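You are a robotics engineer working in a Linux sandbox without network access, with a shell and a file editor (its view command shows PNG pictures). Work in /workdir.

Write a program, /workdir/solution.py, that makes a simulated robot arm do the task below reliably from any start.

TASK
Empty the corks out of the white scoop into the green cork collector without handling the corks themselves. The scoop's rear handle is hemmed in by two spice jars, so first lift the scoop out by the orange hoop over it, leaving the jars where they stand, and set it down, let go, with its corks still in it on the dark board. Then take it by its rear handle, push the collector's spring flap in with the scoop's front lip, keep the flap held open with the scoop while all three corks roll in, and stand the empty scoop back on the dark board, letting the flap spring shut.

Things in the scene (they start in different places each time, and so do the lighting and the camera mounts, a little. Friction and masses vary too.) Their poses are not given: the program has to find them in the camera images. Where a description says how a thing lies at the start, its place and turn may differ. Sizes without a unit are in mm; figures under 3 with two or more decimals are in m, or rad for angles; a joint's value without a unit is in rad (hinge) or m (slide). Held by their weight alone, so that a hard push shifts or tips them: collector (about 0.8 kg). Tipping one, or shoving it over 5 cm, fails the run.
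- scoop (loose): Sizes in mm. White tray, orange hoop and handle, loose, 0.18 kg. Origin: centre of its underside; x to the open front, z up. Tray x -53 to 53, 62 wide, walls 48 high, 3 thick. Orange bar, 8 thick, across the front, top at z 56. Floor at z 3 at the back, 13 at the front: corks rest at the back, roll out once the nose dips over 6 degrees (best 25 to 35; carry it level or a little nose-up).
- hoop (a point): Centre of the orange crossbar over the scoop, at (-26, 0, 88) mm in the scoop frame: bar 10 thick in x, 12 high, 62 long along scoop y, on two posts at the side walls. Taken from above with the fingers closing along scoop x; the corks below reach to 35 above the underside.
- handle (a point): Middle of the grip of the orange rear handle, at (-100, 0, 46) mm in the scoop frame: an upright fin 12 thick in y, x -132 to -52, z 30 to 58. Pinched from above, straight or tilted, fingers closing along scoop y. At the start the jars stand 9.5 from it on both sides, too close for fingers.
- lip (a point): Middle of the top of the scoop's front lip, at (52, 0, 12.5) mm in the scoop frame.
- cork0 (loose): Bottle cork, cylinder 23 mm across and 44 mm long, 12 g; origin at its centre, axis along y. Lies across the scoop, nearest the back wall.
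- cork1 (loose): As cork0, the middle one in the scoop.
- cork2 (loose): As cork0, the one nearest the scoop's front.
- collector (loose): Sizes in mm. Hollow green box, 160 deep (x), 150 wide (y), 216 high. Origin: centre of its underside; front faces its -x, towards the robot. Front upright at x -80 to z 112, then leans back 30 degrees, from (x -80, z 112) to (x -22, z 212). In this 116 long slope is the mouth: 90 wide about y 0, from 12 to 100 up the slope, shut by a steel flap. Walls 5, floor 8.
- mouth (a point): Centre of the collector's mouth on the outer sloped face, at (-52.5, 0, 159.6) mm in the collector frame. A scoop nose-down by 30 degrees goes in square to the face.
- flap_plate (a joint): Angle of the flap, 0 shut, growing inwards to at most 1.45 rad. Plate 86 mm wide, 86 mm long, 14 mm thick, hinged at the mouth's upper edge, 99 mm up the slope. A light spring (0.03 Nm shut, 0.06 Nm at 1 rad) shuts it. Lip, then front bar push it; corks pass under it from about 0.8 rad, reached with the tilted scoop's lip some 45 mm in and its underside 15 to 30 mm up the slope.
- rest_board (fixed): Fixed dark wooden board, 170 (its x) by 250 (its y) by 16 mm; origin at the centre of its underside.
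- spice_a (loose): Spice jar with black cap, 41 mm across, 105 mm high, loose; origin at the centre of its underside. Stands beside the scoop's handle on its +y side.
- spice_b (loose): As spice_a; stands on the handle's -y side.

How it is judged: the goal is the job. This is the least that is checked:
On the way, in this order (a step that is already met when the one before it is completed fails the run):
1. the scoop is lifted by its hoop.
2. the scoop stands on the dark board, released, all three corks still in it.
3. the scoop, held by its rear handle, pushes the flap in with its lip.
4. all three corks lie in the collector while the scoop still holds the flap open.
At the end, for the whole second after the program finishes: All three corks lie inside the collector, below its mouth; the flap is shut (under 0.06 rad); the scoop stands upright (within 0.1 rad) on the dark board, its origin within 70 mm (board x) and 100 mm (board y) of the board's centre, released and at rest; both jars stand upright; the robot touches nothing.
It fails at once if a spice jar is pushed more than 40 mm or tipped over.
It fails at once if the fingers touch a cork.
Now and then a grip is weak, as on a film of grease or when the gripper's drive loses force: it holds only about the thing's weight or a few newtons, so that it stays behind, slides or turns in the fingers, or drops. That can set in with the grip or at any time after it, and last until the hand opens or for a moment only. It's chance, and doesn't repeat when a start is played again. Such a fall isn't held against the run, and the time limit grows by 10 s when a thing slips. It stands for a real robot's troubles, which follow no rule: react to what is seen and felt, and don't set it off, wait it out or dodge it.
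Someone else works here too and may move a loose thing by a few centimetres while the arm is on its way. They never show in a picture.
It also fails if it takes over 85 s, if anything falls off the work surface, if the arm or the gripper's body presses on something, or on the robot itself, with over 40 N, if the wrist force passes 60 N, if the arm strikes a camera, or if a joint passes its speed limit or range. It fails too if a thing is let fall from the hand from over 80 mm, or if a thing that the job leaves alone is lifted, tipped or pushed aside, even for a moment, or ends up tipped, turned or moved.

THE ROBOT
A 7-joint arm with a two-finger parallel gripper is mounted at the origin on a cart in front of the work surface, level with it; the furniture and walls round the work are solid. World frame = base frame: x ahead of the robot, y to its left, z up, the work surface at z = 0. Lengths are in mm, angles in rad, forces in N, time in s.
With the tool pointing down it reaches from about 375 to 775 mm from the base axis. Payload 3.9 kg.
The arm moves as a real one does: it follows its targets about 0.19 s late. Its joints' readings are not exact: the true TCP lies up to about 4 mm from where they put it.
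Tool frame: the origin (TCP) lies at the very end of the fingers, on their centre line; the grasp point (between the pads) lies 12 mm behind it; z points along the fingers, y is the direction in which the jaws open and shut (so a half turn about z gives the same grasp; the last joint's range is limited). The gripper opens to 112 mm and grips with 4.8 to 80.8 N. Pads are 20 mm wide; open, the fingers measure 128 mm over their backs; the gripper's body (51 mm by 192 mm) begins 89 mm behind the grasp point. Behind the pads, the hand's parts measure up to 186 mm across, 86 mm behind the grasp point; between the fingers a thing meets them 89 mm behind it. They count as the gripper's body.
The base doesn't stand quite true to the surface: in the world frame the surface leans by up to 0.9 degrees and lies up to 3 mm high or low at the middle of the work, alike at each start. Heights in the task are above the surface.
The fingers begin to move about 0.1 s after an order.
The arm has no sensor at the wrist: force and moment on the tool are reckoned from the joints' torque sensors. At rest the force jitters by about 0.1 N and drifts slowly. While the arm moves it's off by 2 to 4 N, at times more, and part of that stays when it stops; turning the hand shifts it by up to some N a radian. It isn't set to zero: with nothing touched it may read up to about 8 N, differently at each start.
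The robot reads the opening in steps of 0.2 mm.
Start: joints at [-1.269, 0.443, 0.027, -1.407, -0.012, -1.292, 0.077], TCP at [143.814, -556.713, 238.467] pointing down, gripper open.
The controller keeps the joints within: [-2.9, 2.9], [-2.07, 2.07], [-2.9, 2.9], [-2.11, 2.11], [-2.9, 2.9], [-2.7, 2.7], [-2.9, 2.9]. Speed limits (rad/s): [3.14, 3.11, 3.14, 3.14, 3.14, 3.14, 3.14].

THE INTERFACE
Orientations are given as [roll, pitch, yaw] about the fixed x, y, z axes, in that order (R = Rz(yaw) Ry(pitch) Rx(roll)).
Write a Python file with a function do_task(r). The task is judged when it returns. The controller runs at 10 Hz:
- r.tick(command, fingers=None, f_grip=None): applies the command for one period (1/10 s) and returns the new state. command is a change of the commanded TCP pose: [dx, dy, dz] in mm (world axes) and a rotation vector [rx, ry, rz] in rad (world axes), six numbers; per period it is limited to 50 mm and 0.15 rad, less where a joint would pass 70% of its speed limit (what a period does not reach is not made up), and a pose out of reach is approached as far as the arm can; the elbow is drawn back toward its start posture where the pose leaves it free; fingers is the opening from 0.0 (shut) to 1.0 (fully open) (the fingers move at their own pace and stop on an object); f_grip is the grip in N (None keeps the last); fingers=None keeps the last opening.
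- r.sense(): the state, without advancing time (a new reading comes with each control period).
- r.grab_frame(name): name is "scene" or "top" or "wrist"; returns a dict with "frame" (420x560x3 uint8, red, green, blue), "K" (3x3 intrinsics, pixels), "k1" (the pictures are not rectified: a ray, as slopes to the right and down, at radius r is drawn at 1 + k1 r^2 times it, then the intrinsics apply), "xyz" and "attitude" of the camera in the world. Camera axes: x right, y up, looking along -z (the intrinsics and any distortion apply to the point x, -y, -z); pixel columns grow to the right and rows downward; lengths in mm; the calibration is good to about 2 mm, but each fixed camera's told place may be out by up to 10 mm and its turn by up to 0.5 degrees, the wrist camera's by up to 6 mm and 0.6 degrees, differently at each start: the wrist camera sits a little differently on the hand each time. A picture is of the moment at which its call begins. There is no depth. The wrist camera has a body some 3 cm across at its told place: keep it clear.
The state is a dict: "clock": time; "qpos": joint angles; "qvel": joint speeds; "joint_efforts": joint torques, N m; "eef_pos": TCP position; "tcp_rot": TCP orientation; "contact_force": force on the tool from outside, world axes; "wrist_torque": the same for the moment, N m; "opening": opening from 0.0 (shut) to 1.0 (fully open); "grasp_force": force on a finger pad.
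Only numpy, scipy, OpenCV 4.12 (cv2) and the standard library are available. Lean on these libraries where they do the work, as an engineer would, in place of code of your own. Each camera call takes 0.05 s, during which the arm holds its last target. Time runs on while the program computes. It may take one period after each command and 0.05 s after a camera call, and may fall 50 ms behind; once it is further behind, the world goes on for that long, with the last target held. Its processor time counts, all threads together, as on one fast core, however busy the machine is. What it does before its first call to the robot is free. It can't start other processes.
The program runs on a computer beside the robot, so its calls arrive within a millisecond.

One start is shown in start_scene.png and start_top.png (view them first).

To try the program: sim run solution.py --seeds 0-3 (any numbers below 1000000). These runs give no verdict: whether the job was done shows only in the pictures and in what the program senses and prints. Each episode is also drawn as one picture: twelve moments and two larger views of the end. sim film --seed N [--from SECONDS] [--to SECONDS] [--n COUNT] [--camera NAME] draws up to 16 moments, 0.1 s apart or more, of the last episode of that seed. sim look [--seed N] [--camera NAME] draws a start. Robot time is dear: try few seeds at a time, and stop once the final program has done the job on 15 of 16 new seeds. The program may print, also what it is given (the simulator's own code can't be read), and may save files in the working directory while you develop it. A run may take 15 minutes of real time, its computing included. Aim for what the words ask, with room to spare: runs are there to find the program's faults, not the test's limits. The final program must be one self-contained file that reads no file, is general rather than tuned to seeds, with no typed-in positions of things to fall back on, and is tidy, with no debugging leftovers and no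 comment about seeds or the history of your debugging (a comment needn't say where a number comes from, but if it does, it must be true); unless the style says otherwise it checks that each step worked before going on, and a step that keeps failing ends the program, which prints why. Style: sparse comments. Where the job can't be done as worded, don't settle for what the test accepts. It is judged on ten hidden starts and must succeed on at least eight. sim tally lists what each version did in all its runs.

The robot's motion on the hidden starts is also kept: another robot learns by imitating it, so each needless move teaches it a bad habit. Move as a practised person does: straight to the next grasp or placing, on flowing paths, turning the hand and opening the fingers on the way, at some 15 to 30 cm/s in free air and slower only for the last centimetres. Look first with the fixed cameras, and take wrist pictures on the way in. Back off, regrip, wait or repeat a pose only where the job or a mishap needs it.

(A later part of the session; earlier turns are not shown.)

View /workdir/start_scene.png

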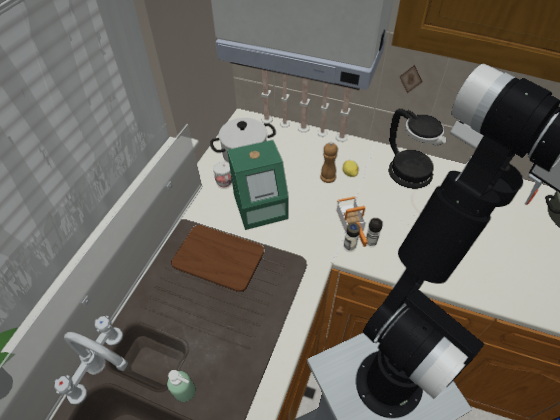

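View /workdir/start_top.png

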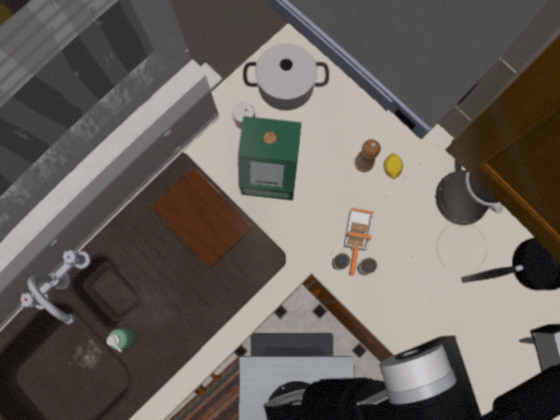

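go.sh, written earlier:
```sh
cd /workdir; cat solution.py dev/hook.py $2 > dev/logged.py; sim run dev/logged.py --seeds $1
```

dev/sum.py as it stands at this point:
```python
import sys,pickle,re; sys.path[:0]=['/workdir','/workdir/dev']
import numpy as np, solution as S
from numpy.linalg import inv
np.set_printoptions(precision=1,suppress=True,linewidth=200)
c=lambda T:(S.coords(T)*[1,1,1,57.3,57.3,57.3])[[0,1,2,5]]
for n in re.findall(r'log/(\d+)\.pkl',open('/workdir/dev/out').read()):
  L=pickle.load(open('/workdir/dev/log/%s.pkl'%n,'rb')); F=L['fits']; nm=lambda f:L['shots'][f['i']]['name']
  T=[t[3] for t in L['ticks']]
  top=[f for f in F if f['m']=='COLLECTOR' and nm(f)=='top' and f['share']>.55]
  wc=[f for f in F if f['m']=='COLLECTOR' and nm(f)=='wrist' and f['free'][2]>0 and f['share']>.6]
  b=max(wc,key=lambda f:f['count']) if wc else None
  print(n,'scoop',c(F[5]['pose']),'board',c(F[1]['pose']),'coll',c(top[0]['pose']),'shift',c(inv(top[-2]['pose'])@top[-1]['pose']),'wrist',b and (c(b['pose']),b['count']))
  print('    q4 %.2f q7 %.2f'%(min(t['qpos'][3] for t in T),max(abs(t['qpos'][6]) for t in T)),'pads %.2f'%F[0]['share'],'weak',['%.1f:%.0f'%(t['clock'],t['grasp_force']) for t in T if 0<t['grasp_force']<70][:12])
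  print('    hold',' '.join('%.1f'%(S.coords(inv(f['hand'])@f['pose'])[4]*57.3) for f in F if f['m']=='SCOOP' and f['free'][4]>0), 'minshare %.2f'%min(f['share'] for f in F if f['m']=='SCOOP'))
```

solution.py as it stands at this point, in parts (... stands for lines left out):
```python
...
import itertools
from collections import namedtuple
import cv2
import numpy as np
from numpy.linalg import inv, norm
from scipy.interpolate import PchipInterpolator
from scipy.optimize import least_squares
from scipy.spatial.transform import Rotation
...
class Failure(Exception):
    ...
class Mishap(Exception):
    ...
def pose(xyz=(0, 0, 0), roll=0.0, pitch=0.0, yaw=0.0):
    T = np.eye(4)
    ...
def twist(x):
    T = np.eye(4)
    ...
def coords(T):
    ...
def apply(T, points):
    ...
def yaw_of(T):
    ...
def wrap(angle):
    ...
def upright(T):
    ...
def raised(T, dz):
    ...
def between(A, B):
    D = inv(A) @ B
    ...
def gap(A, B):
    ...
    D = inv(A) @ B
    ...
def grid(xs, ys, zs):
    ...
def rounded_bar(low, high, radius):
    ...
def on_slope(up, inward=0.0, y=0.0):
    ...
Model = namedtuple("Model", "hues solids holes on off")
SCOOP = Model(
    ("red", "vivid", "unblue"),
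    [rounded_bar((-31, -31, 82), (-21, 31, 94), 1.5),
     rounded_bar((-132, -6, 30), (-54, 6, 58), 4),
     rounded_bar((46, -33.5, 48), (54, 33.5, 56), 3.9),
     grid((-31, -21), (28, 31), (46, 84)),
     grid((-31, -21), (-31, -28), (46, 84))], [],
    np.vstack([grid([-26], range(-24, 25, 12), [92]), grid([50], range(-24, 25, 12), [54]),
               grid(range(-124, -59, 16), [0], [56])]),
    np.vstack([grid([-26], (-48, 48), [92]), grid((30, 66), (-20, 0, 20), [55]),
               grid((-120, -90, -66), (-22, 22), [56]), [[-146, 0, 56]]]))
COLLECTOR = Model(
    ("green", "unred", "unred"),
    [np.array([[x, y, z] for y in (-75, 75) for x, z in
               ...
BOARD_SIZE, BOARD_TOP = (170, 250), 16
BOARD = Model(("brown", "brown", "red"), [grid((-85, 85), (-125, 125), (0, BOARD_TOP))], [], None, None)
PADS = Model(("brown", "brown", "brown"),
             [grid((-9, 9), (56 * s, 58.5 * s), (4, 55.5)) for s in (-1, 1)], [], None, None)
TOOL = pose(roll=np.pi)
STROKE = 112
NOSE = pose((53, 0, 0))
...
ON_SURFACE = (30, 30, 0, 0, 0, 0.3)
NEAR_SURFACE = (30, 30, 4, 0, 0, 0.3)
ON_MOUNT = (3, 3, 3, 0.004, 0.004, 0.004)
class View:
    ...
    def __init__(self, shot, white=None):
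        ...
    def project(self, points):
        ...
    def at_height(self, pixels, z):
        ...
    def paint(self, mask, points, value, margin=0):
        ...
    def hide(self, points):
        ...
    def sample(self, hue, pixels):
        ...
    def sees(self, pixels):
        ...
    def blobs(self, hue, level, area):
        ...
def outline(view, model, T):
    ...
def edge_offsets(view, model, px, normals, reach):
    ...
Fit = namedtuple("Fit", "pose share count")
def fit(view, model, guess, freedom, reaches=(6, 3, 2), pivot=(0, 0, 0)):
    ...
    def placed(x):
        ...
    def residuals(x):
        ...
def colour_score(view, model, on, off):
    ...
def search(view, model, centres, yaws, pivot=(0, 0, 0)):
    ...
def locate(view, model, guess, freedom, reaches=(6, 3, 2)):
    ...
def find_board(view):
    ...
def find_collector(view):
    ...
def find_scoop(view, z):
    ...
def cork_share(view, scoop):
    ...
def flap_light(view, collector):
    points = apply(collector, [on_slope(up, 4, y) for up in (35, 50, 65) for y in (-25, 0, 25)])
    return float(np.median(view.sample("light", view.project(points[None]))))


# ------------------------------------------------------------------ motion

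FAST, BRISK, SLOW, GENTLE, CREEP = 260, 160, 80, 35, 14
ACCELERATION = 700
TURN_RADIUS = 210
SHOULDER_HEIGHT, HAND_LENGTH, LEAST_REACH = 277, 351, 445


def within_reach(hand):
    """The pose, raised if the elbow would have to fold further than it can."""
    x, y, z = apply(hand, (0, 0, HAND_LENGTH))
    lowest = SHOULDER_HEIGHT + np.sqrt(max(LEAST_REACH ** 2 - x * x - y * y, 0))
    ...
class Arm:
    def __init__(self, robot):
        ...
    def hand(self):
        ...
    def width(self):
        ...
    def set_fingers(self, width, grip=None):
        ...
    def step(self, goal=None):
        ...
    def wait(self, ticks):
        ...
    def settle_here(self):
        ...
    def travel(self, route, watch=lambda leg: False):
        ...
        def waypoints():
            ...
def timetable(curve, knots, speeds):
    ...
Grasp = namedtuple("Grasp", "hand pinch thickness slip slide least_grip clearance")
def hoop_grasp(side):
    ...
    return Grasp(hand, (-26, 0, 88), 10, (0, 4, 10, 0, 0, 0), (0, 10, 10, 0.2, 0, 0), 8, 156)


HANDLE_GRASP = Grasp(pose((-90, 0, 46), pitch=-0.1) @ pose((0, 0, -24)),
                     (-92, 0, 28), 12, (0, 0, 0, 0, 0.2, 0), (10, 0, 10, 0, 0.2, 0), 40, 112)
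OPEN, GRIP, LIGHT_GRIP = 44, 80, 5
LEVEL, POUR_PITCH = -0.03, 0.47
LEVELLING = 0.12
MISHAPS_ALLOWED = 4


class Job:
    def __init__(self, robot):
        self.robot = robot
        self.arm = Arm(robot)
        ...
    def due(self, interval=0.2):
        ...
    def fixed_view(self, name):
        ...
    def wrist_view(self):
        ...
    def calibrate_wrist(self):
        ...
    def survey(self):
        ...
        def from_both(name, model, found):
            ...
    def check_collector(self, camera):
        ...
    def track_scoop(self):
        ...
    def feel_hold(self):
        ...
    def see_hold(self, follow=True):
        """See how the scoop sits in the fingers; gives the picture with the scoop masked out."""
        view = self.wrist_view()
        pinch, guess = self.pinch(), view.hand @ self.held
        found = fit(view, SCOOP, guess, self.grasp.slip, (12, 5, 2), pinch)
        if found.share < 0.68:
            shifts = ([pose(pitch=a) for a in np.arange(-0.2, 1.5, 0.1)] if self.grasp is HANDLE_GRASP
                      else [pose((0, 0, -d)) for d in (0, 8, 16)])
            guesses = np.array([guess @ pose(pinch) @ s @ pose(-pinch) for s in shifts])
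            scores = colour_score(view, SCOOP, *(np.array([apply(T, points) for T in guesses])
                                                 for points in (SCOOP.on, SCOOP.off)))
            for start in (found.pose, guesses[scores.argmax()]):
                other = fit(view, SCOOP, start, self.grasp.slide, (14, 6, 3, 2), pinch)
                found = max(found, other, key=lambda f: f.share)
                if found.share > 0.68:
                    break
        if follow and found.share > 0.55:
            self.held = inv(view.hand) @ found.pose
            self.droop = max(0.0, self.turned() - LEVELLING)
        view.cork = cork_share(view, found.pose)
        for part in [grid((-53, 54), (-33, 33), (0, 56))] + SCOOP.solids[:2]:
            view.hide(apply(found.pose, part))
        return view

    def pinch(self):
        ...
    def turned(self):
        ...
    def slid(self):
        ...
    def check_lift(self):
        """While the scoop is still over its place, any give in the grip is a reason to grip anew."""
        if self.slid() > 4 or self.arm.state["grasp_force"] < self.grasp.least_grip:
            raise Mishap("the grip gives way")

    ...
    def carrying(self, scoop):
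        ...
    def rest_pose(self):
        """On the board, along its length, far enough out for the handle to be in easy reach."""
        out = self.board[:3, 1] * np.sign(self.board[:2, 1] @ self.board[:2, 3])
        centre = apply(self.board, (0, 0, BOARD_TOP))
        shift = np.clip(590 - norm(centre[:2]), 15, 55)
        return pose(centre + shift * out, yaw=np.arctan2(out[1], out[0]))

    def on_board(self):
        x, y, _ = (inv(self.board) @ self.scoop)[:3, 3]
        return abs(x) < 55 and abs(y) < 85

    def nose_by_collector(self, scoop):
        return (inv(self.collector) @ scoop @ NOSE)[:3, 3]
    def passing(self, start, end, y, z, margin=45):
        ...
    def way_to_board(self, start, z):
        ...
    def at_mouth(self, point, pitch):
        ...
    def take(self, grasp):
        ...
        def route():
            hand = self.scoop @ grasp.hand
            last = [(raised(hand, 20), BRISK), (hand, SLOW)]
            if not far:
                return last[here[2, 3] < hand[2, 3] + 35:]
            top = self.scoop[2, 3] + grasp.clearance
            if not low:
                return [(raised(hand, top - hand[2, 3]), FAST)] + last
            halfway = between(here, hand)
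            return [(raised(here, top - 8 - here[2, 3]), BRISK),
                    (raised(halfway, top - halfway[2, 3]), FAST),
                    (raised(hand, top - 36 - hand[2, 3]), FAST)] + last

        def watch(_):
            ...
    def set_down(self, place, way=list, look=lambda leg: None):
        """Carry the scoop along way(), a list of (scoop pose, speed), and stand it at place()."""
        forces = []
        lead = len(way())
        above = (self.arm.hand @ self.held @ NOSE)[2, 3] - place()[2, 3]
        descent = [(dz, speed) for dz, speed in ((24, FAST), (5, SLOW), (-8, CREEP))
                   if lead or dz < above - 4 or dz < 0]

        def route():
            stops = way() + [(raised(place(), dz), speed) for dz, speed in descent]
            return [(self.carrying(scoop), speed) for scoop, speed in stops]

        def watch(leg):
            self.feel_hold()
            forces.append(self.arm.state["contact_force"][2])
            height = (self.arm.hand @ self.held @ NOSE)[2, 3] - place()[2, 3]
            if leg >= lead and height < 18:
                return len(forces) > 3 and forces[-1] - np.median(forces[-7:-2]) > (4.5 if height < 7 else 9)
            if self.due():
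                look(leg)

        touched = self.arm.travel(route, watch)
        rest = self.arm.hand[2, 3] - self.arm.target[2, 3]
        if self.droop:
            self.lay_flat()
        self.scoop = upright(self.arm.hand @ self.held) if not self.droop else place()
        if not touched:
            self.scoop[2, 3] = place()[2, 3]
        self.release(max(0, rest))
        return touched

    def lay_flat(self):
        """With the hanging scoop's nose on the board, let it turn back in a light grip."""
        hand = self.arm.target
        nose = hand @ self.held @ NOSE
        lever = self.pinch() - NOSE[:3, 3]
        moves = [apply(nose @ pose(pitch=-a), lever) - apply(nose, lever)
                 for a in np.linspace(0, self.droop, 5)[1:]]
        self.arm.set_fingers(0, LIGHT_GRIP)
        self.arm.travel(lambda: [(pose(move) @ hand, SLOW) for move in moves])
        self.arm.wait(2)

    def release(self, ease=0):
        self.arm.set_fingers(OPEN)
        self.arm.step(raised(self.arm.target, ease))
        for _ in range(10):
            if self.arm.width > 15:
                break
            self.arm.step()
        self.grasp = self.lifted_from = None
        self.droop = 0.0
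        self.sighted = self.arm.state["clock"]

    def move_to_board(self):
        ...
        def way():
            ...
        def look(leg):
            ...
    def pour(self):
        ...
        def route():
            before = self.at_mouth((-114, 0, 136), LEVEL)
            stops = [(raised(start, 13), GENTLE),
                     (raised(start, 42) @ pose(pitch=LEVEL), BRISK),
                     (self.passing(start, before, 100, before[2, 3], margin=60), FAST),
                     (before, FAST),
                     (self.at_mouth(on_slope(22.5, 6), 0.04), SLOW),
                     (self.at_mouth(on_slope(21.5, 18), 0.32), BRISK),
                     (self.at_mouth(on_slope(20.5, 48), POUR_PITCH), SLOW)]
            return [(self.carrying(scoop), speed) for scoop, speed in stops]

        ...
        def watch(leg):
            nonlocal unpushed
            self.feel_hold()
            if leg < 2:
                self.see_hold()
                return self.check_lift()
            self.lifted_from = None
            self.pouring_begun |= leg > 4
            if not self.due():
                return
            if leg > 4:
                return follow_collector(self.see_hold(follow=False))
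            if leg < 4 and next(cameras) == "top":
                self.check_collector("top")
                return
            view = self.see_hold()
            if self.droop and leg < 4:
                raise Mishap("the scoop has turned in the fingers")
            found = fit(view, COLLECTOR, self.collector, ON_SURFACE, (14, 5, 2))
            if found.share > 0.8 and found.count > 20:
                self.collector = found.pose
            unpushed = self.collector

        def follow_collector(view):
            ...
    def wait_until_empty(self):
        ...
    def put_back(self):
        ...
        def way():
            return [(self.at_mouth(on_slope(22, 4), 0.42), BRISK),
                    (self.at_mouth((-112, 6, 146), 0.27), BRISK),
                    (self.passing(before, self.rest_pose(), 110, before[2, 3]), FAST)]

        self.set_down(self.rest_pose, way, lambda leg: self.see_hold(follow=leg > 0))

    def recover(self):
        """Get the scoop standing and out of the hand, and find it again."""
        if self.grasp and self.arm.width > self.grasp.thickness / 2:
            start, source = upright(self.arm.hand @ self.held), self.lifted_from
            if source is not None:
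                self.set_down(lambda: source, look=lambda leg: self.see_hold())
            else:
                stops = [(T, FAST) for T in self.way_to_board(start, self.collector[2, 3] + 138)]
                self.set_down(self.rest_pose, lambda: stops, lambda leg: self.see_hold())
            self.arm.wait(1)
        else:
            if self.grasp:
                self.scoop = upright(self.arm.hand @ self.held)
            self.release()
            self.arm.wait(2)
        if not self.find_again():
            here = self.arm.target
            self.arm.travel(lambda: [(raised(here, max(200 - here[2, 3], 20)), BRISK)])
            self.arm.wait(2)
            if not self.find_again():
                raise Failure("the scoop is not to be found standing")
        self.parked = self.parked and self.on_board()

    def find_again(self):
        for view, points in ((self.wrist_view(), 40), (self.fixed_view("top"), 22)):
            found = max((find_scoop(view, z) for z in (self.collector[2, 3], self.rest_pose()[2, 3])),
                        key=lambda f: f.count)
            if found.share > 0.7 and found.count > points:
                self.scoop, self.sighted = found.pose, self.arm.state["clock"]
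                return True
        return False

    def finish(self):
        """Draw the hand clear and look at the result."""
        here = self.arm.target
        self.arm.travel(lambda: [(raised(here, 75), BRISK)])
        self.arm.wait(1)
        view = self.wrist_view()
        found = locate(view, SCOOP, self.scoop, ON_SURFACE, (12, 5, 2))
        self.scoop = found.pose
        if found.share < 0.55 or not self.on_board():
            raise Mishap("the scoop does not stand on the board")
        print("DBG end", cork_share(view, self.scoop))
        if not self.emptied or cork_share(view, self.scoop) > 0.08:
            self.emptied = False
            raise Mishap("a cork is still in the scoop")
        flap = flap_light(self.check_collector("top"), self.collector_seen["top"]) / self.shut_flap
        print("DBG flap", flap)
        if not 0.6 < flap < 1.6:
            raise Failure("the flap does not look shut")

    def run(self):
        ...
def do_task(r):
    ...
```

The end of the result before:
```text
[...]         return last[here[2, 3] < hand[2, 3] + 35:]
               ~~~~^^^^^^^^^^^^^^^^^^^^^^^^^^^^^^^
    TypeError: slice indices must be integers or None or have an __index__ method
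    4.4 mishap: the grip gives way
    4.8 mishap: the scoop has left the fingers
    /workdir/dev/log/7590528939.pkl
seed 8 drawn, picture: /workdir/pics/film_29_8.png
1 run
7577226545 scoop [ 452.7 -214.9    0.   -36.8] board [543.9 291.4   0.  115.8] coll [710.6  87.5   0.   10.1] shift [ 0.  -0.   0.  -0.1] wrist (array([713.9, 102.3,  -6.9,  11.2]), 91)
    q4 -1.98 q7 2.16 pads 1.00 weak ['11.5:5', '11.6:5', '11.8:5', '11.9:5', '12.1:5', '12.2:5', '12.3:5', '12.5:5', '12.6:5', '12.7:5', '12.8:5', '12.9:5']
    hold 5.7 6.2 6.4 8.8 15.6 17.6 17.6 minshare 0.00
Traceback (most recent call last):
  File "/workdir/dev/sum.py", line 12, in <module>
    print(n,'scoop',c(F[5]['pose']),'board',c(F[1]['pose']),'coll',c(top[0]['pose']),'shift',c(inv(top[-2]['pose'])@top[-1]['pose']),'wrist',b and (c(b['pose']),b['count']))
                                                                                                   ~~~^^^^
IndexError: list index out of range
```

```bash
cd /workdir; python3 dev/show.py 7577226545 fp 11.3 18;python3 dev/show.py 7577226545 t 11.3 18 | cut -c1-100; python3 dev/show.py 7590528939 ft 3.7 6 | cut -c1-130
```

View /workdir/dev/a.png

```text
37 11.47 wrist SCOOP 0.84 52 [553.3 305.2  19.1   0.    0.   27.6] [ 87.7   0.5 -30.6   0.1   5.6   0.3]
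38 11.62 wrist SCOOP 0.84 53 [554.1 305.5  19.3   0.    0.1  27.5] [ 87.6   0.5 -30.8   0.1   5.7   0.3]
39 11.77 wrist SCOOP 0.89 54 [554.8 306.4  19.9   0.1   0.4  27.5] [ 87.3   0.5 -31.6   0.1   6.2   0.3]
40 11.92 wrist SCOOP 0.85 52 [553.1 305.4  20.3   0.1   0.8  27.6] [ 87.2   0.5 -31.8   0.1   6.4   0.3]
41 12.07 wrist SCOOP 0.83 49 [551.9 304.3  23.6   0.    2.9  27.6] [ 85.5   0.5 -35.6   0.1   8.8   0.3]
42 12.32 wrist SCOOP 0.55 48 [551.1 304.   32.7   0.    8.2  27.6] [ 80.    0.5 -45.5   0.1  15.6   0.3]
42 12.32 wrist SCOOP 0.64 56 [548.6 302.7  29.1   0.   10.2  27.6] [ 76.7   0.5 -48.7   0.1  17.6   0.3]
42 12.32 wrist SCOOP 0.64 56 [548.6 302.7  29.1   0.   10.2  27.6] [ 76.7   0.5 -48.7   0.1  17.6   0.3]
43 15.62 wrist SCOOP 0.26 22 [507.1 283.   -6.9   0.    0.   27.8] [ 33.    2.4 -50.2   0.2  12.5   0.5]
43 15.62 wrist SCOOP 0.63 51 [555.6 306.   19.1   0.    0.   27.5] [ 91.    0.6 -36.4   0.1  12.5   0.2]
44 15.67 top SCOOP 0.66 21 [562.6 301.2  -6.9   0.    0.   25.9] 
44 15.67 top SCOOP 0.47 15 [557.3 297.7  19.1   0.    0.   26.6] 
45 17.42 wrist SCOOP 0.24 18 [493.  272.1  -6.9   0.    0.   27.8] [ -20.3   -1.1 -205.9    0.1   12.5    0.5]
45 17.42 wrist SCOOP 0.93 89 [555.4 304.5  19.1   0.    0.   27.6] [  54.    -0.9 -195.7    0.1   12.5    0.3]
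11.37 [0. 0. 0.] 0.00 [473.9 263.4  41.4] [7.2 3.2 1.1] w18.2 g0 q4 -1.91 [ 0.   1.3 -3.8]
11.47 [0. 0. 0.] 0.00 [473.3 263.3  41.1] [5.9 3.1 1.9] w11.8 g5 q4 -1.91 [-0.9  2.3 -4. ]
11.62 [-0.5 -0.4  2.4] 0.00 [474.1 263.7  41.3] [ 7.2  2.4 -0.8] w11.8 g5 q4 -1.90 [-0.7  1.5 -3.3]
11.77 [-0.9 -0.9  5.1] 0.00 [474.9 264.7  42.4] [6.6 2.2 0. ] w11.8 g5 q4 -1.90 [-0.8  2.1 -2.9]
11.92 [-0.5 -0.5  5.2] 0.01 [473.4 263.7  43.5] [ 6.7  1.8 -0.7] w11.8 g5 q4 -1.90 [-0.5  2.  -2.6]
12.07 [-0.3 -0.1 13.1] 0.02 [473.3 263.2  50.2] [ 5.9  0.8 -0.3] w11.8 g5 q4 -1.90 [-0.6  2.4 -1.4]
12.22 [ 0.   0.  -0.7] 0.00 [476.1 264.7  63.3] [8.6 4.1 1.8] w11.8 g5 q4 -1.90 [ 0.2  2.  -4.1]
12.32 [ 0.   0.  -1.1] 0.00 [475.7 264.4  67.5] [7.6 2.5 1.8] w11.8 g5 q4 -1.90 [-0.2  3.2 -3. ]
12.52 [ 0.   0.  -0.9] 0.01 [473.1 262.5  67. ] [7.3 1.3 2.4] w11.8 g5 q4 -1.90 [ 0.3  2.4 -2.1]
12.62 [ 0.   0.  -0.6] 0.00 [473.  262.6  66.3] [7.4 1.6 2.4] w12.1 g5 q4 -1.91 [-0.4  3.4 -2.6]
12.72 [ 0.   0.  -0.7] 0.00 [473.1 262.6  65.6] [7.7 1.6 2.3] w12.1 g5 q4 -1.91 [-0.4  3.3 -2.6]
12.82 [ 0.   0.  -0.8] 0.00 [473.2 262.7  65.1] [7.7 1.7 2.2] w12.1 g5 q4 -1.91 [-0.6  3.7 -2.9]
12.92 [ 0.   0.  -0.8] 0.00 [473.4 262.9  64.6] [7.2 2.5 1.1] w12.1 g5 q4 -1.92 [-0.7  3.7 -3.3]
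13.02 [ 0.   0.  -0.8] 0.00 [473.6 263.1  64.3] [8.  2.2 0.7] w12.1 g5 q4 -1.92 [-0.8  3.  -3.1]
13.12 [ 0.   0.  -0.8] 0.00 [473.8 263.2  63.9] [7.3 2.4 0.4] w12.1 g5 q4 -1.92 [-0.9  2.9 -3.2]
13.22 [ 0.   0.  -0.8] 0.00 [473.9 263.3  63.1] [7.6 2.7 0.4] w12.1 g5 q4 -1.92 [-0.7  1.6 -3.6]
13.32 [ 0.   0.  -0.8] 0.00 [473.7 263.2  61.5] [7.8 2.1 0.6] w12.1 g5 q4 -1.93 [-0.6  1.7 -3. ]
13.42 [ 0.   0.  -0.8] 0.00 [473.5 263.1  60.1] [7.6 1.4 1. ] w12.1 g5 q4 -1.93 [-0.5  1.7 -2.5]
13.52 [ 0.   0.  -0.8] 0.00 [473.4 263.   58.9] [7.2 0.9 1.8] w12.1 g5 q4 -1.93 [-0.5  2.5 -1.9]
13.62 [ 0.   0.  -0.8] 0.00 [473.3 262.9  58. ] [7.1 1.8 2.3] w12.1 g5 q4 -1.93 [-0.3  3.  -2.7]
13.72 [ 0.   0.  -0.8] 0.00 [473.3 262.9  57. ] [6.6 2.6 1.8] w12.1 g5 q4 -1.94 [-0.3  2.6 -3.3]
13.82 [ 0.   0.  -0.8] 0.00 [473.3 262.9  56.2] [6.4 3.4 1.7] w12.1 g5 q4 -1.94 [-0.3  2.5 -4. ]
13.92 [ 0.   0.  -0.8] 0.00 [473.3 262.9  55.4] [7.  3.4 1.5] w12.1 g5 q4 -1.94 [-0.4  2.3 -3.9]
14.02 [ 0.   0.  -0.8] 0.00 [473.3 263.   54.5] [7.3 3.5 1.5] w12.1 g5 q4 -1.95 [-0.3  2.2 -4.1]
14.12 [ 0.   0.  -0.8] 0.00 [473.4 262.9  53.7] [6.9 3.6 1.7] w12.1 g5 q4 -1.95 [-0.3  2.6 -4.1]
14.22 [ 0.   0.  -0.8] 0.00 [473.3 262.9  52.9] [7.2 3.3 1.3] w12.1 g5 q4 -1.95 [-0.4  2.2 -3.8]
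14.32 [ 0.   0.  -0.8] 0.00 [473.3 262.9  52. ] [7.1 2.8 1.8] w12.1 g5 q4 -1.95 [-0.3  2.6 -3.5]
14.42 [ 0.   0.  -0.8] 0.00 [473.4 263.   51.3] [7.8 2.  1.1] w12.1 g5 q4 -1.96 [-0.6  2.  -3. ]
14.52 [ 0.   0.  -0.8] 0.00 [473.4 263.   50.4] [7.9 2.6 1.5] w12.1 g5 q4 -1.96 [-0.5  2.4 -3.5]
14.62 [ 0.   0.  -0.8] 0.00 [473.4 262.9  49.6] [8.3 3.  1.3] w12.1 g5 q4 -1.96 [-0.5  2.1 -3.8]
14.72 [ 0.   0.  -0.4] 0.00 [473.4 263.   48.8] [7.9 1.9 1.3] w12.1 g5 q4 -1.97 [-0.7  2.  -2.9]
14.82 [ 0.   0.  -0.2] 0.00 [473.3 262.9  48.1] [7.6 1.6 1. ] w12.1 g5 q4 -1.97 [-0.8  2.1 -2.6]
14.92 [-0.8 -0.4 -3.4] 0.00 [473.4 263.   47.6] [7.7 2.  0.8] w12.1 g5 q4 -1.97 [-0.9  1.7 -2.9]
15.02 [-1.6 -0.8 -7.2] 0.00 [473.3 262.9  46.1] [6.9 2.  1.2] w12.1 g5 q4 -1.97 [-0.7  1.8 -2.9]
15.12 [-0.4 -0.2 -2.1] 0.00 [472.5 262.5  42.2] [6.  1.1 6.5] w12.1 g5 q4 -1.98 [-0.5  3.6 -2.3]
15.22 [0. 0. 0.] 0.00 [471.2 261.8  37.8] [5.7 1.9 6. ] w11.8 g5 q4 -1.98 [-0.4  4.5 -2.9]
15.32 [0. 0. 0.] 0.00 [470.6 261.4  35.5] [5.4 1.8 6.3] w11.8 g5 q4 -1.98 [-0.4  4.8 -3. ]
15.42 [0.  0.  1.3] 0.00 [470.5 261.4  34.9] [6.2 2.  5.4] w11.8 g5 q4 -1.98 [-0.2  3.3 -2.9]
15.52 [0. 0. 0.] 0.00 [470.2 261.3  34.9] [6.6 2.5 3.1] w19.7 g0 q4 -1.98 [-0.   3.6 -3.2]
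15.62 [0. 0. 0.] 0.00 [469.9 261.1  34.9] [6.7 2.5 2.9] w31.5 g0 q4 -1.98 [-0.1  3.4 -3.2]
16.02 [0.  0.  3.5] 0.00 [470.4 261.4  35.7] [7.6 2.8 1.6] w44.0 g0 q4 -1.98 [-0.3  2.2 -3.3]
16.12 [ 0.   0.  10.5] 0.00 [469.8 260.9  36. ] [7.1 1.8 1.6] w44.0 g0 q4 -1.98 [-0.4  2.2 -2.6]
16.22 [ 0.   0.  15.7] 0.00 [468.6 260.   39.1] [5.6 0.6 0.7] w44.0 g0 q4 -1.97 [-0.8  3.  -1.5]
16.32 [ 0.  0. 16.] 0.00 [469.1 260.3  50.6] [5.6 0.9 1.2] w44.0 g0 q4 -1.96 [-0.6  2.7 -1.6]
16.42 [ 0.  0. 16.] 0.00 [470. 261.  66.] [6.5 2.5 2. ] w44.0 g0 q4 -1.95 [-0.2  2.9 -3. ]
16.52 [ 0.  0. 16.] 0.00 [470.3 261.2  81.8] [7.1 2.5 2.1] w44.0 g0 q4 -1.94 [-0.2  2.7 -3.1]
16.62 [ 0.  0. 16.] 0.00 [470.4 261.3  97.6] [7.9 4.4 1.6] w44.0 g0 q4 -1.92 [-0.2  2.1 -4.9]
16.72 [ 0.  0. 16.] 0.00 [470.5 261.4 113.6] [7.6 1.9 2.7] w44.0 g0 q4 -1.91 [-0.2  3.1 -2.7]
16.82 [ 0.  0. 16.] 0.00 [470.5 261.3 129.6] [6.  1.2 3.1] w44.0 g0 q4 -1.89 [-0.3  3.7 -1.9]
16.92 [ 0.  0. 16.] 0.00 [470.5 261.4 145.5] [6.4 1.3 1.7] w44.0 g0 q4 -1.87 [-0.5  2.4 -2. ]
17.02 [ 0.   0.  14.2] 0.00 [470.5 261.5 161.5] [6.8 1.  2.6] w44.0 g0 q4 -1.85 [-0.5  2.9 -1.9]
17.12 [0.  0.  7.5] 0.00 [470.6 261.7 176.7] [7.5 3.6 2.7] w44.0 g0 q4 -1.83 [-0.1  2.7 -4. ]
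17.22 [0.  0.  1.2] 0.00 [470.7 261.9 188.7] [5.8 2.5 2.3] w44.0 g0 q4 -1.81 [-0.3  2.4 -2.9]
17.32 [0. 0. 0.] 0.00 [470.7 261.9 195.7] [7.  2.1 1.9] w44.0 g0 q4 -1.80 [-0.3  2.1 -2.6]
17.42 [0. 0. 0.] 0.00 [470.5 261.7 198.5] [7.2 1.9 1.2] w44.0 g0 q4 -1.80 [-0.5  1.7 -2.8]
9 3.87 wrist SCOOP 0.89 64 [ 456.5 -204.7   -4.2    0.     0.   -35.8] [-19.1  26.1 -66.3  11.7  -0.   90. ]
10 4.12 wrist SCOOP 0.89 64 [ 456.1 -204.2   -3.9    0.1    0.   -35.8] [-19.   26.1 -66.1  11.7  -0.   90. ]
11 4.37 wrist SCOOP 0.93 69 [ 454.4 -203.9   -1.9   -0.3    0.4  -35.8] [-22.5  26.1 -78.9  11.7  -0.   90. ]
12 4.62 wrist SCOOP 0.77 56 [ 457.9 -204.   -12.5   -0.1   -0.   -35.8] [ -31.2   26.1 -116.9   11.7   -0.    90. ]
13 5.27 wrist SCOOP 0.98 79 [ 455.  -203.8   -4.2    0.     0.   -35.9] [ -28.9   24.1 -112.2   11.7    0.    89.9]
13 5.27 wrist SCOOP 0.49 41 [ 453.9 -205.4   16.     0.     0.   -35.6] [-22.9  24.  -92.8  11.7  -0.   90.2]
3.77 [0. 0. 0.] 0.00 [ 432.6 -194.3   65. ] [-1.1  4.1  2.1] w18.2 g0 q4 -1.90 [ 3.  -2.8  3.8]
3.87 [0. 0. 0.] 0.00 [ 432.3 -193.8   64.6] [-0.5  3.8  5. ] w9.0 g80 q4 -1.90 [ 1.6 -3.   3.9]
4.02 [-0.3 -0.3  3.5] 0.00 [ 432.  -193.7   64.5] [0.7 3.3 6.8] w9.0 g80 q4 -1.90 [ 0.2 -5.1  4.2]
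4.12 [-0.5 -0.5  8. ] 0.00 [ 431.9 -193.3   64.7] [-1.2  3.7 -0.6] w9.0 g80 q4 -1.90 [ 3.6 -3.3  3.6]
4.27 [ 0.   0.  20.5] 0.00 [ 430.4 -193.4   69. ] [-1.   4.9  0.5] w11.4 g0 q4 -1.89 [ 3.1 -2.8  4.5]
4.37 [ 0.   0.  15.9] 0.00 [ 430.4 -193.6   80.2] [-2.6  3.8  1.9] w11.6 g0 q4 -1.88 [ 3.2 -3.   3.6]
4.52 [-0.  -0.  -0.7] 0.00 [ 432.4 -194.2  101.9] [-1.7  3.2  3. ] w11.6 g0 q4 -1.86 [ 2.8 -2.7  3.2]
4.62 [-0.  -0.  -1.1] 0.00 [ 432.7 -194.2  108.3] [-2.9  4.   3. ] w11.6 g0 q4 -1.85 [ 2.9 -2.7  4.1]
4.77 [-0.1 -0.1  0.7] 0.00 [ 432.1 -194.1  109.9] [-2.7  4.6  2.7] w1.4 g0 q4 -1.85 [ 3.3 -3.1  4.4]
4.87 [0. 0. 0.] 0.00 [ 432.  -194.1  110.3] [-2.5  4.6  2.5] w0.5 g0 q4 -1.85 [ 3.1 -2.9  4.4]
4.97 [0. 0. 0.] 0.00 [ 432.  -194.1  110.6] [-2.4  4.7  3. ] w8.3 g0 q4 -1.85 [ 3.3 -3.4  4.4]
5.07 [0. 0. 0.] 0.00 [ 432.1 -194.2  111. ] [-2.3  4.7  3.2] w20.1 g0 q4 -1.85 [ 3.4 -3.6  4.4]
5.17 [0. 0. 0.] 0.00 [ 432.2 -194.2  111.3] [-2.   4.6  3.2] w32.4 g0 q4 -1.85 [ 3.5 -3.7  4.2]
5.27 [0. 0. 0.] 0.00 [ 432.3 -194.2  111.5] [-2.   4.4  3.4] w42.1 g0 q4 -1.85 [ 3.4 -3.7  4.1]
```

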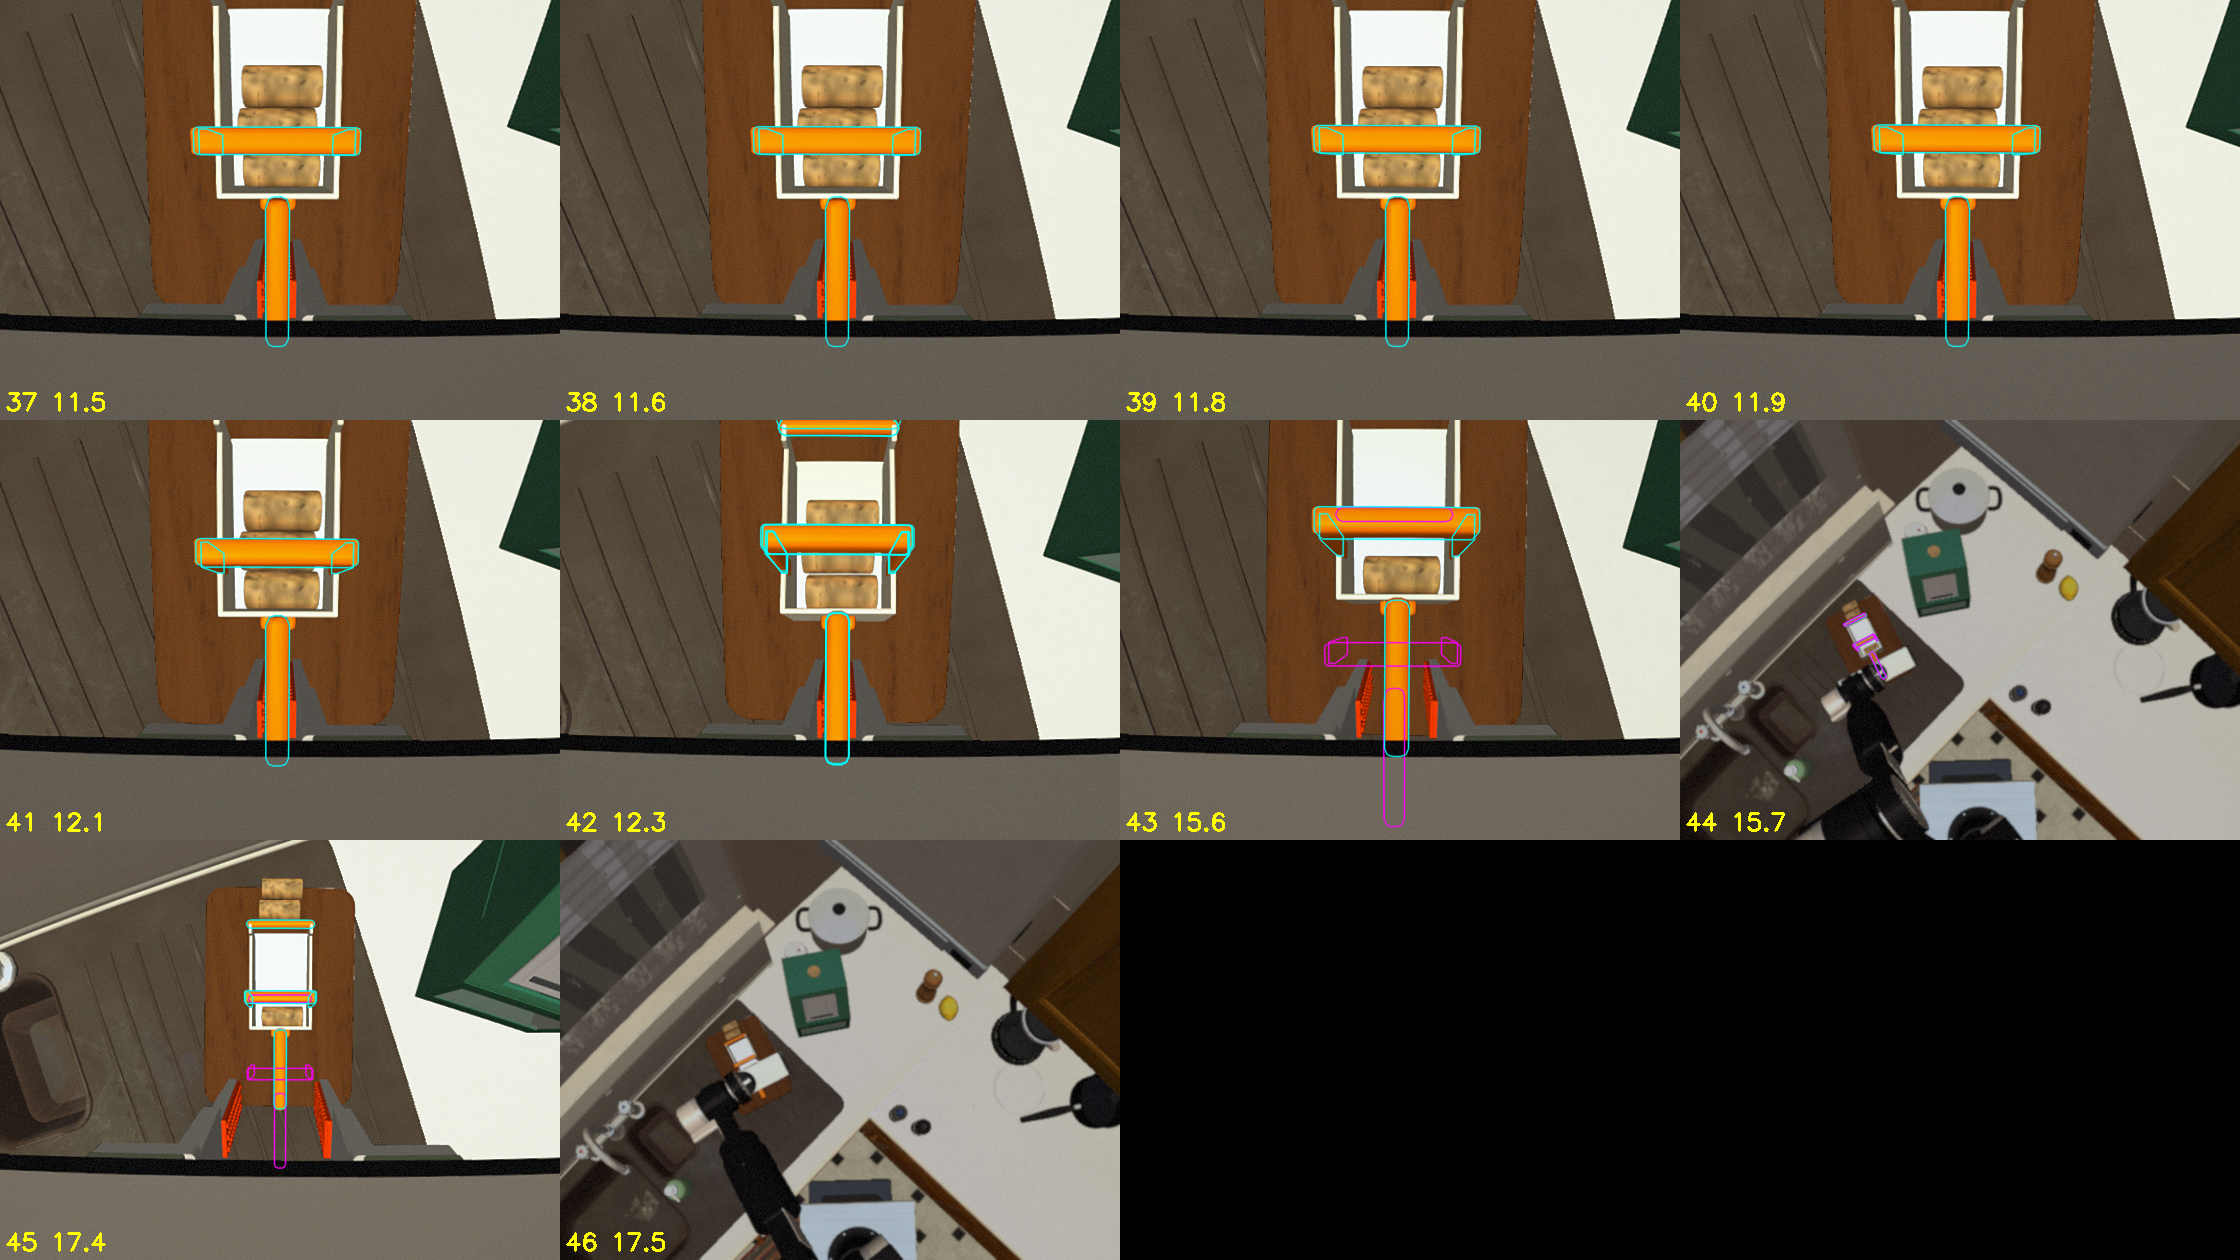

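```bash
cd /workdir; python3 - <<'E'
s=open('solution.py').read()
def rep(a,b):
    global s
    assert s.count(a)==1,a
    s=s.replace(a,b)
rep('return last[here[2, 3] < hand[2, 3] + 35:]','return last if aside[2, 3] > 35 else last[1:]')
rep('260, 160, 80, 35, 14','260, 160, 80, 26, 14')
rep('277, 351, 445','277, 351, 440')
rep('raised(start, 13), GENTLE','raised(start, 15), GENTLE')
rep('self.slid() > 4 or','self.slid() > 3.5 or')
rep('LEVELLING = 0.12\n','')
rep('''self.droop = max(0.0, self.turned() - LEVELLING)''','''self.droop = max(0.0, self.turned() - self.spare_lean())''')
rep('''    def on_board(self):''','''    def spare_lean(self):
        """How much further back the hand can lean at the board, to level a scoop that has turned."""
        wrist = apply(self.rest_pose() @ HANDLE_GRASP.hand, (0, 0, HAND_LENGTH))
        return np.clip((norm(wrist[:2]) - LEAST_REACH) / HAND_LENGTH, 0, 0.12)

    def on_board(self):''')
rep('if self.droop and leg < 4:','if self.turned() > 0.15 and leg < 4:')
rep('above = (self.arm.hand @ self.held @ NOSE)','above = (self.arm.target @ self.held @ NOSE)')
a=s.index('        touched = self.arm.travel(route, watch)'); b=s.index('    def release(')
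s=s[:a]+'''        touched = self.arm.travel(route, watch)
        if self.droop > (0.1 if touched else 0.03):
            self.lay_flat()
        self.scoop = upright(self.arm.hand @ self.held) if touched and not self.droop else place()
        self.release()
        return touched

    def press_until_resisted(self, hands, speed, force):
        start = self.arm.state["contact_force"][2]
        self.arm.travel(lambda: [(hand, speed) for hand in hands],
                        lambda _: self.arm.state["contact_force"][2] > start + force)

    def lay_flat(self):
        """With the hanging scoop's nose on the board, let it turn back in a light grip."""
        hand = self.arm.target
        nose, lever = hand @ self.held @ NOSE, self.pinch() - NOSE[:3, 3]
        moves = [apply(nose @ pose(pitch=-a), lever) - apply(nose, lever)
                 for a in np.linspace(0, self.droop, 5)[1:]]
        self.arm.set_fingers(0, LIGHT_GRIP)
        self.press_until_resisted([pose(move) @ hand for move in moves], SLOW, 8)

'''+s[b:]
rep('''    def release(self, ease=0):
        self.arm.set_fingers(OPEN)
        self.arm.step(raised(self.arm.target, ease))''','''    def release(self):
        """Open the fingers and stop pressing down."""
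        self.arm.set_fingers(OPEN)
        self.arm.step(raised(self.arm.target, max(0, self.arm.hand[2, 3] - self.arm.target[2, 3])))''')
a=s.index('    def recover(self):'); b=s.index('    def finish(')
s=s[:a]+'''    def recover(self):
        """Get the scoop standing and out of the hand, and find it again."""
        source = self.lifted_from
        now = self.arm.hand @ self.held if self.grasp else self.scoop
        if not self.grasp or self.arm.width < self.grasp.thickness / 2:
            self.scoop = upright(now) if source is None else source
            self.release()
        elif source is None:
            stops = [(T, FAST) for T in self.way_to_board(upright(now), self.collector[2, 3] + 138)]
            self.set_down(self.rest_pose, lambda: stops, lambda leg: self.see_hold())
        elif self.grasp is HANDLE_GRASP:
            # Straight back, before the corks roll out of the sagging scoop.
            self.press_until_resisted([raised(source, 1) @ inv(self.first_held)], BRISK, 10)
            self.arm.wait(1)
            self.release()
        elif now[2, 3] < source[2, 3] + 5:
            self.release()
        else:
            self.set_down(lambda: source, look=lambda leg: self.see_hold())
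        self.arm.wait(2)
        if not self.find_again():
            here = self.arm.target
            self.arm.travel(lambda: [(raised(here, max(200 - here[2, 3], 20)), BRISK)])
            self.arm.wait(2)
            if not self.find_again():
                raise Failure("the scoop is not to be found standing")
        facing = wrap(yaw_of(self.scoop) - yaw_of(self.rest_pose()))
        self.parked = self.on_board() and (self.emptied or self.parked and abs(facing) < 0.6)

    def find_again(self):
        levels = (self.collector[2, 3], self.rest_pose()[2, 3])
        wrist = self.wrist_view()
        found = Fit(None, 0.0, 0)
        if self.scoop[2, 3] < levels[1] + 8:
            found = fit(wrist, SCOOP, self.scoop, ON_SURFACE, (14, 6, 3, 2))
        for view, points in ((wrist, 40), (None, 22)):
            if found.share < 0.6:
                view = view or self.fixed_view("top")
                fits = [find_scoop(view, z) for z in levels]
                found = max([found] + [f for f in fits if f.share > 0.7 and f.count > points],
                            key=lambda f: f.share)
        if found.share >= 0.6:
            self.scoop, self.sighted = found.pose, self.arm.state["clock"]
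        return found.share >= 0.6

'''+s[b:]
open('solution.py','w').write(s)
E
sed -i "s/'shift',c(inv(top\[-2\]\['pose'\])@top\[-1\]\['pose'\])/'shift',c(inv(top[-2:][0]['pose'])@top[-1]['pose'])/" dev/sum.py
for k in A B C D; do sh dev/go.sh 8 dev/f$k.py; done | tee dev/out | grep -v '1 run'; python3 dev/sum.py
```

```text
seed 8: ran (24.24 s, 0.24 s of it while the program computed)
  peaks (forces smoothed over 0.04 s; joint_speed as a share of its limit): {'wrist_N': 16.14, 'joint_speed': 0.46}
  printed:
    8.4 DBG board z 2.7134788513469044 2.919835856001569
    11.5 DBG cork 0.6237402015677491
    12.1 mishap: the grip gives way
    13.8 DBG cork 0.6161534741254232
    22.8 DBG end 0.0
    22.8 DBG flap 1.0036169883315482
    22.8 done: the scoop is emptied and back on the board
    /workdir/dev/log/7727135828.pkl
seed 8 drawn, picture: /workdir/pics/film_30_8.png
seed 8: ran (24.29 s, 0.24 s of it while the program computed)
  peaks (forces smoothed over 0.04 s; joint_speed as a share of its limit): {'wrist_N': 17.64, 'joint_speed': 0.45}
  printed:
    4.4 mishap: the grip gives way
    10.7 DBG board z 2.7157549486680104 0.28195062360246936
    13.8 DBG cork 0.6278810999841042
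    22.8 DBG end 0.0
    22.9 DBG flap 0.9965460190723766
    22.9 done: the scoop is emptied and back on the board
    /workdir/dev/log/7792610057.pkl
seed 8 drawn, picture: /workdir/pics/film_31_8.png
seed 8: ran (24.28 s, 0.18 s of it while the program computed)
  peaks (forces smoothed over 0.04 s; joint_speed as a share of its limit): {'wrist_N': 23.06, 'joint_speed': 0.46}
  printed:
    4.4 mishap: the grip gives way
    10.7 DBG board z 2.8044381393644082 2.7334248651752375
    13.8 DBG cork 0.6172562830158476
    22.8 DBG end 0.0
    22.9 DBG flap 0.9978728401391391
    22.9 done: the scoop is emptied and back on the board
    /workdir/dev/log/7871051218.pkl
seed 8 drawn, picture: /workdir/pics/film_32_8.png
seed 8: ran (22.65 s, 0.2 s of it while the program computed)
  peaks (forces smoothed over 0.04 s; joint_speed as a share of its limit): {'wrist_N': 17.24, 'joint_speed': 0.46}
  printed:
    8.4 DBG board z 2.7042835968448773 2.9980978968300462
    11.5 DBG cork 0.617195004803074
    21.2 DBG end 0.0
    21.3 DBG flap 1.0007304201518388
    21.3 done: the scoop is emptied and back on the board
    /workdir/dev/log/7930945363.pkl
seed 8 drawn, picture: /workdir/pics/film_33_8.png
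7727135828 scoop [ 452.7 -214.9    0.   -36.8] board [543.9 291.4   0.  115.8] coll [710.6  87.5   0.   10.1] shift [ 0.1 -0.   0.   0.1] wrist (array([713.8, 102.3,  -6.7,  11.2]), 92)
    q4 -2.02 q7 2.16 pads 1.00 weak ['4.0:35', '4.1:19', '11.5:5', '11.6:5', '11.8:5', '11.9:5', '12.1:5', '12.2:5', '12.3:5', '12.4:5', '12.5:5', '12.6:5']
    hold 5.7 6.2 6.4 7.4 5.8 6.0 6.1 6.2 6.2 6.2 6.2 6.2 6.2 6.2 6.2 6.2 6.2 6.2 6.3 6.9 8.1 8.2 7.7 8.2 7.8 7.9 7.9 7.9 7.9 7.9 7.9 minshare 0.00
7792610057 scoop [ 452.7 -214.9    0.   -36.8] board [543.9 291.4   0.  115.8] coll [710.6  87.5   0.   10.1] shift [ 2.4  0.6  0.  -0.5] wrist (array([713.9, 102.3,  -6.7,  11.1]), 91)
    q4 -2.05 q7 2.16 pads 1.00 weak ['8.4:25']
    hold 5.8 6.0 6.0 6.0 6.1 6.1 6.1 6.1 6.1 6.1 6.1 6.1 6.1 6.1 6.1 7.6 9.0 9.4 9.0 9.5 9.2 9.2 9.2 9.2 9.1 9.1 9.1 minshare 0.00
7871051218 scoop [ 452.7 -214.9    0.   -36.8] board [543.9 291.4   0.  115.8] coll [710.6  87.5   0.   10.1] shift [0.1 0.1 0.  0. ] wrist (array([713.8, 102.4,  -6.7,  11.3]), 87)
    q4 -2.04 q7 2.16 pads 1.00 weak ['4.0:45', '4.1:10', '4.2:10', '4.3:10']
    hold 5.7 6.0 6.0 6.0 6.0 6.1 6.0 6.1 6.1 6.1 6.1 6.1 6.1 6.1 6.1 7.2 8.2 8.4 8.1 8.5 8.1 8.1 8.1 8.1 8.1 8.1 8.1 minshare 0.00
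7930945363 scoop [ 452.7 -214.9    0.   -36.8] board [543.9 291.4   0.  115.8] coll [710.6  87.5   0.   10.1] shift [0. 0. 0. 0.] wrist (array([713.9, 102.3,  -6.8,  11.2]), 90)
    q4 -2.06 q7 2.16 pads 1.00 weak ['16.9:10', '17.0:10', '17.1:10', '17.3:10', '17.4:10', '17.5:10', '17.6:10', '17.8:10', '17.9:10', '18.0:10', '18.1:10', '18.3:10']
    hold 5.7 6.0 6.0 6.0 6.0 6.0 6.0 6.0 6.0 6.0 6.0 6.0 6.1 6.0 6.1 7.0 7.9 8.2 7.8 8.3 9.5 10.3 10.3 10.3 12.7 13.1 13.1 16.7 16.5 16.5 16.5 16.6 24.3 minshare 0.00
```

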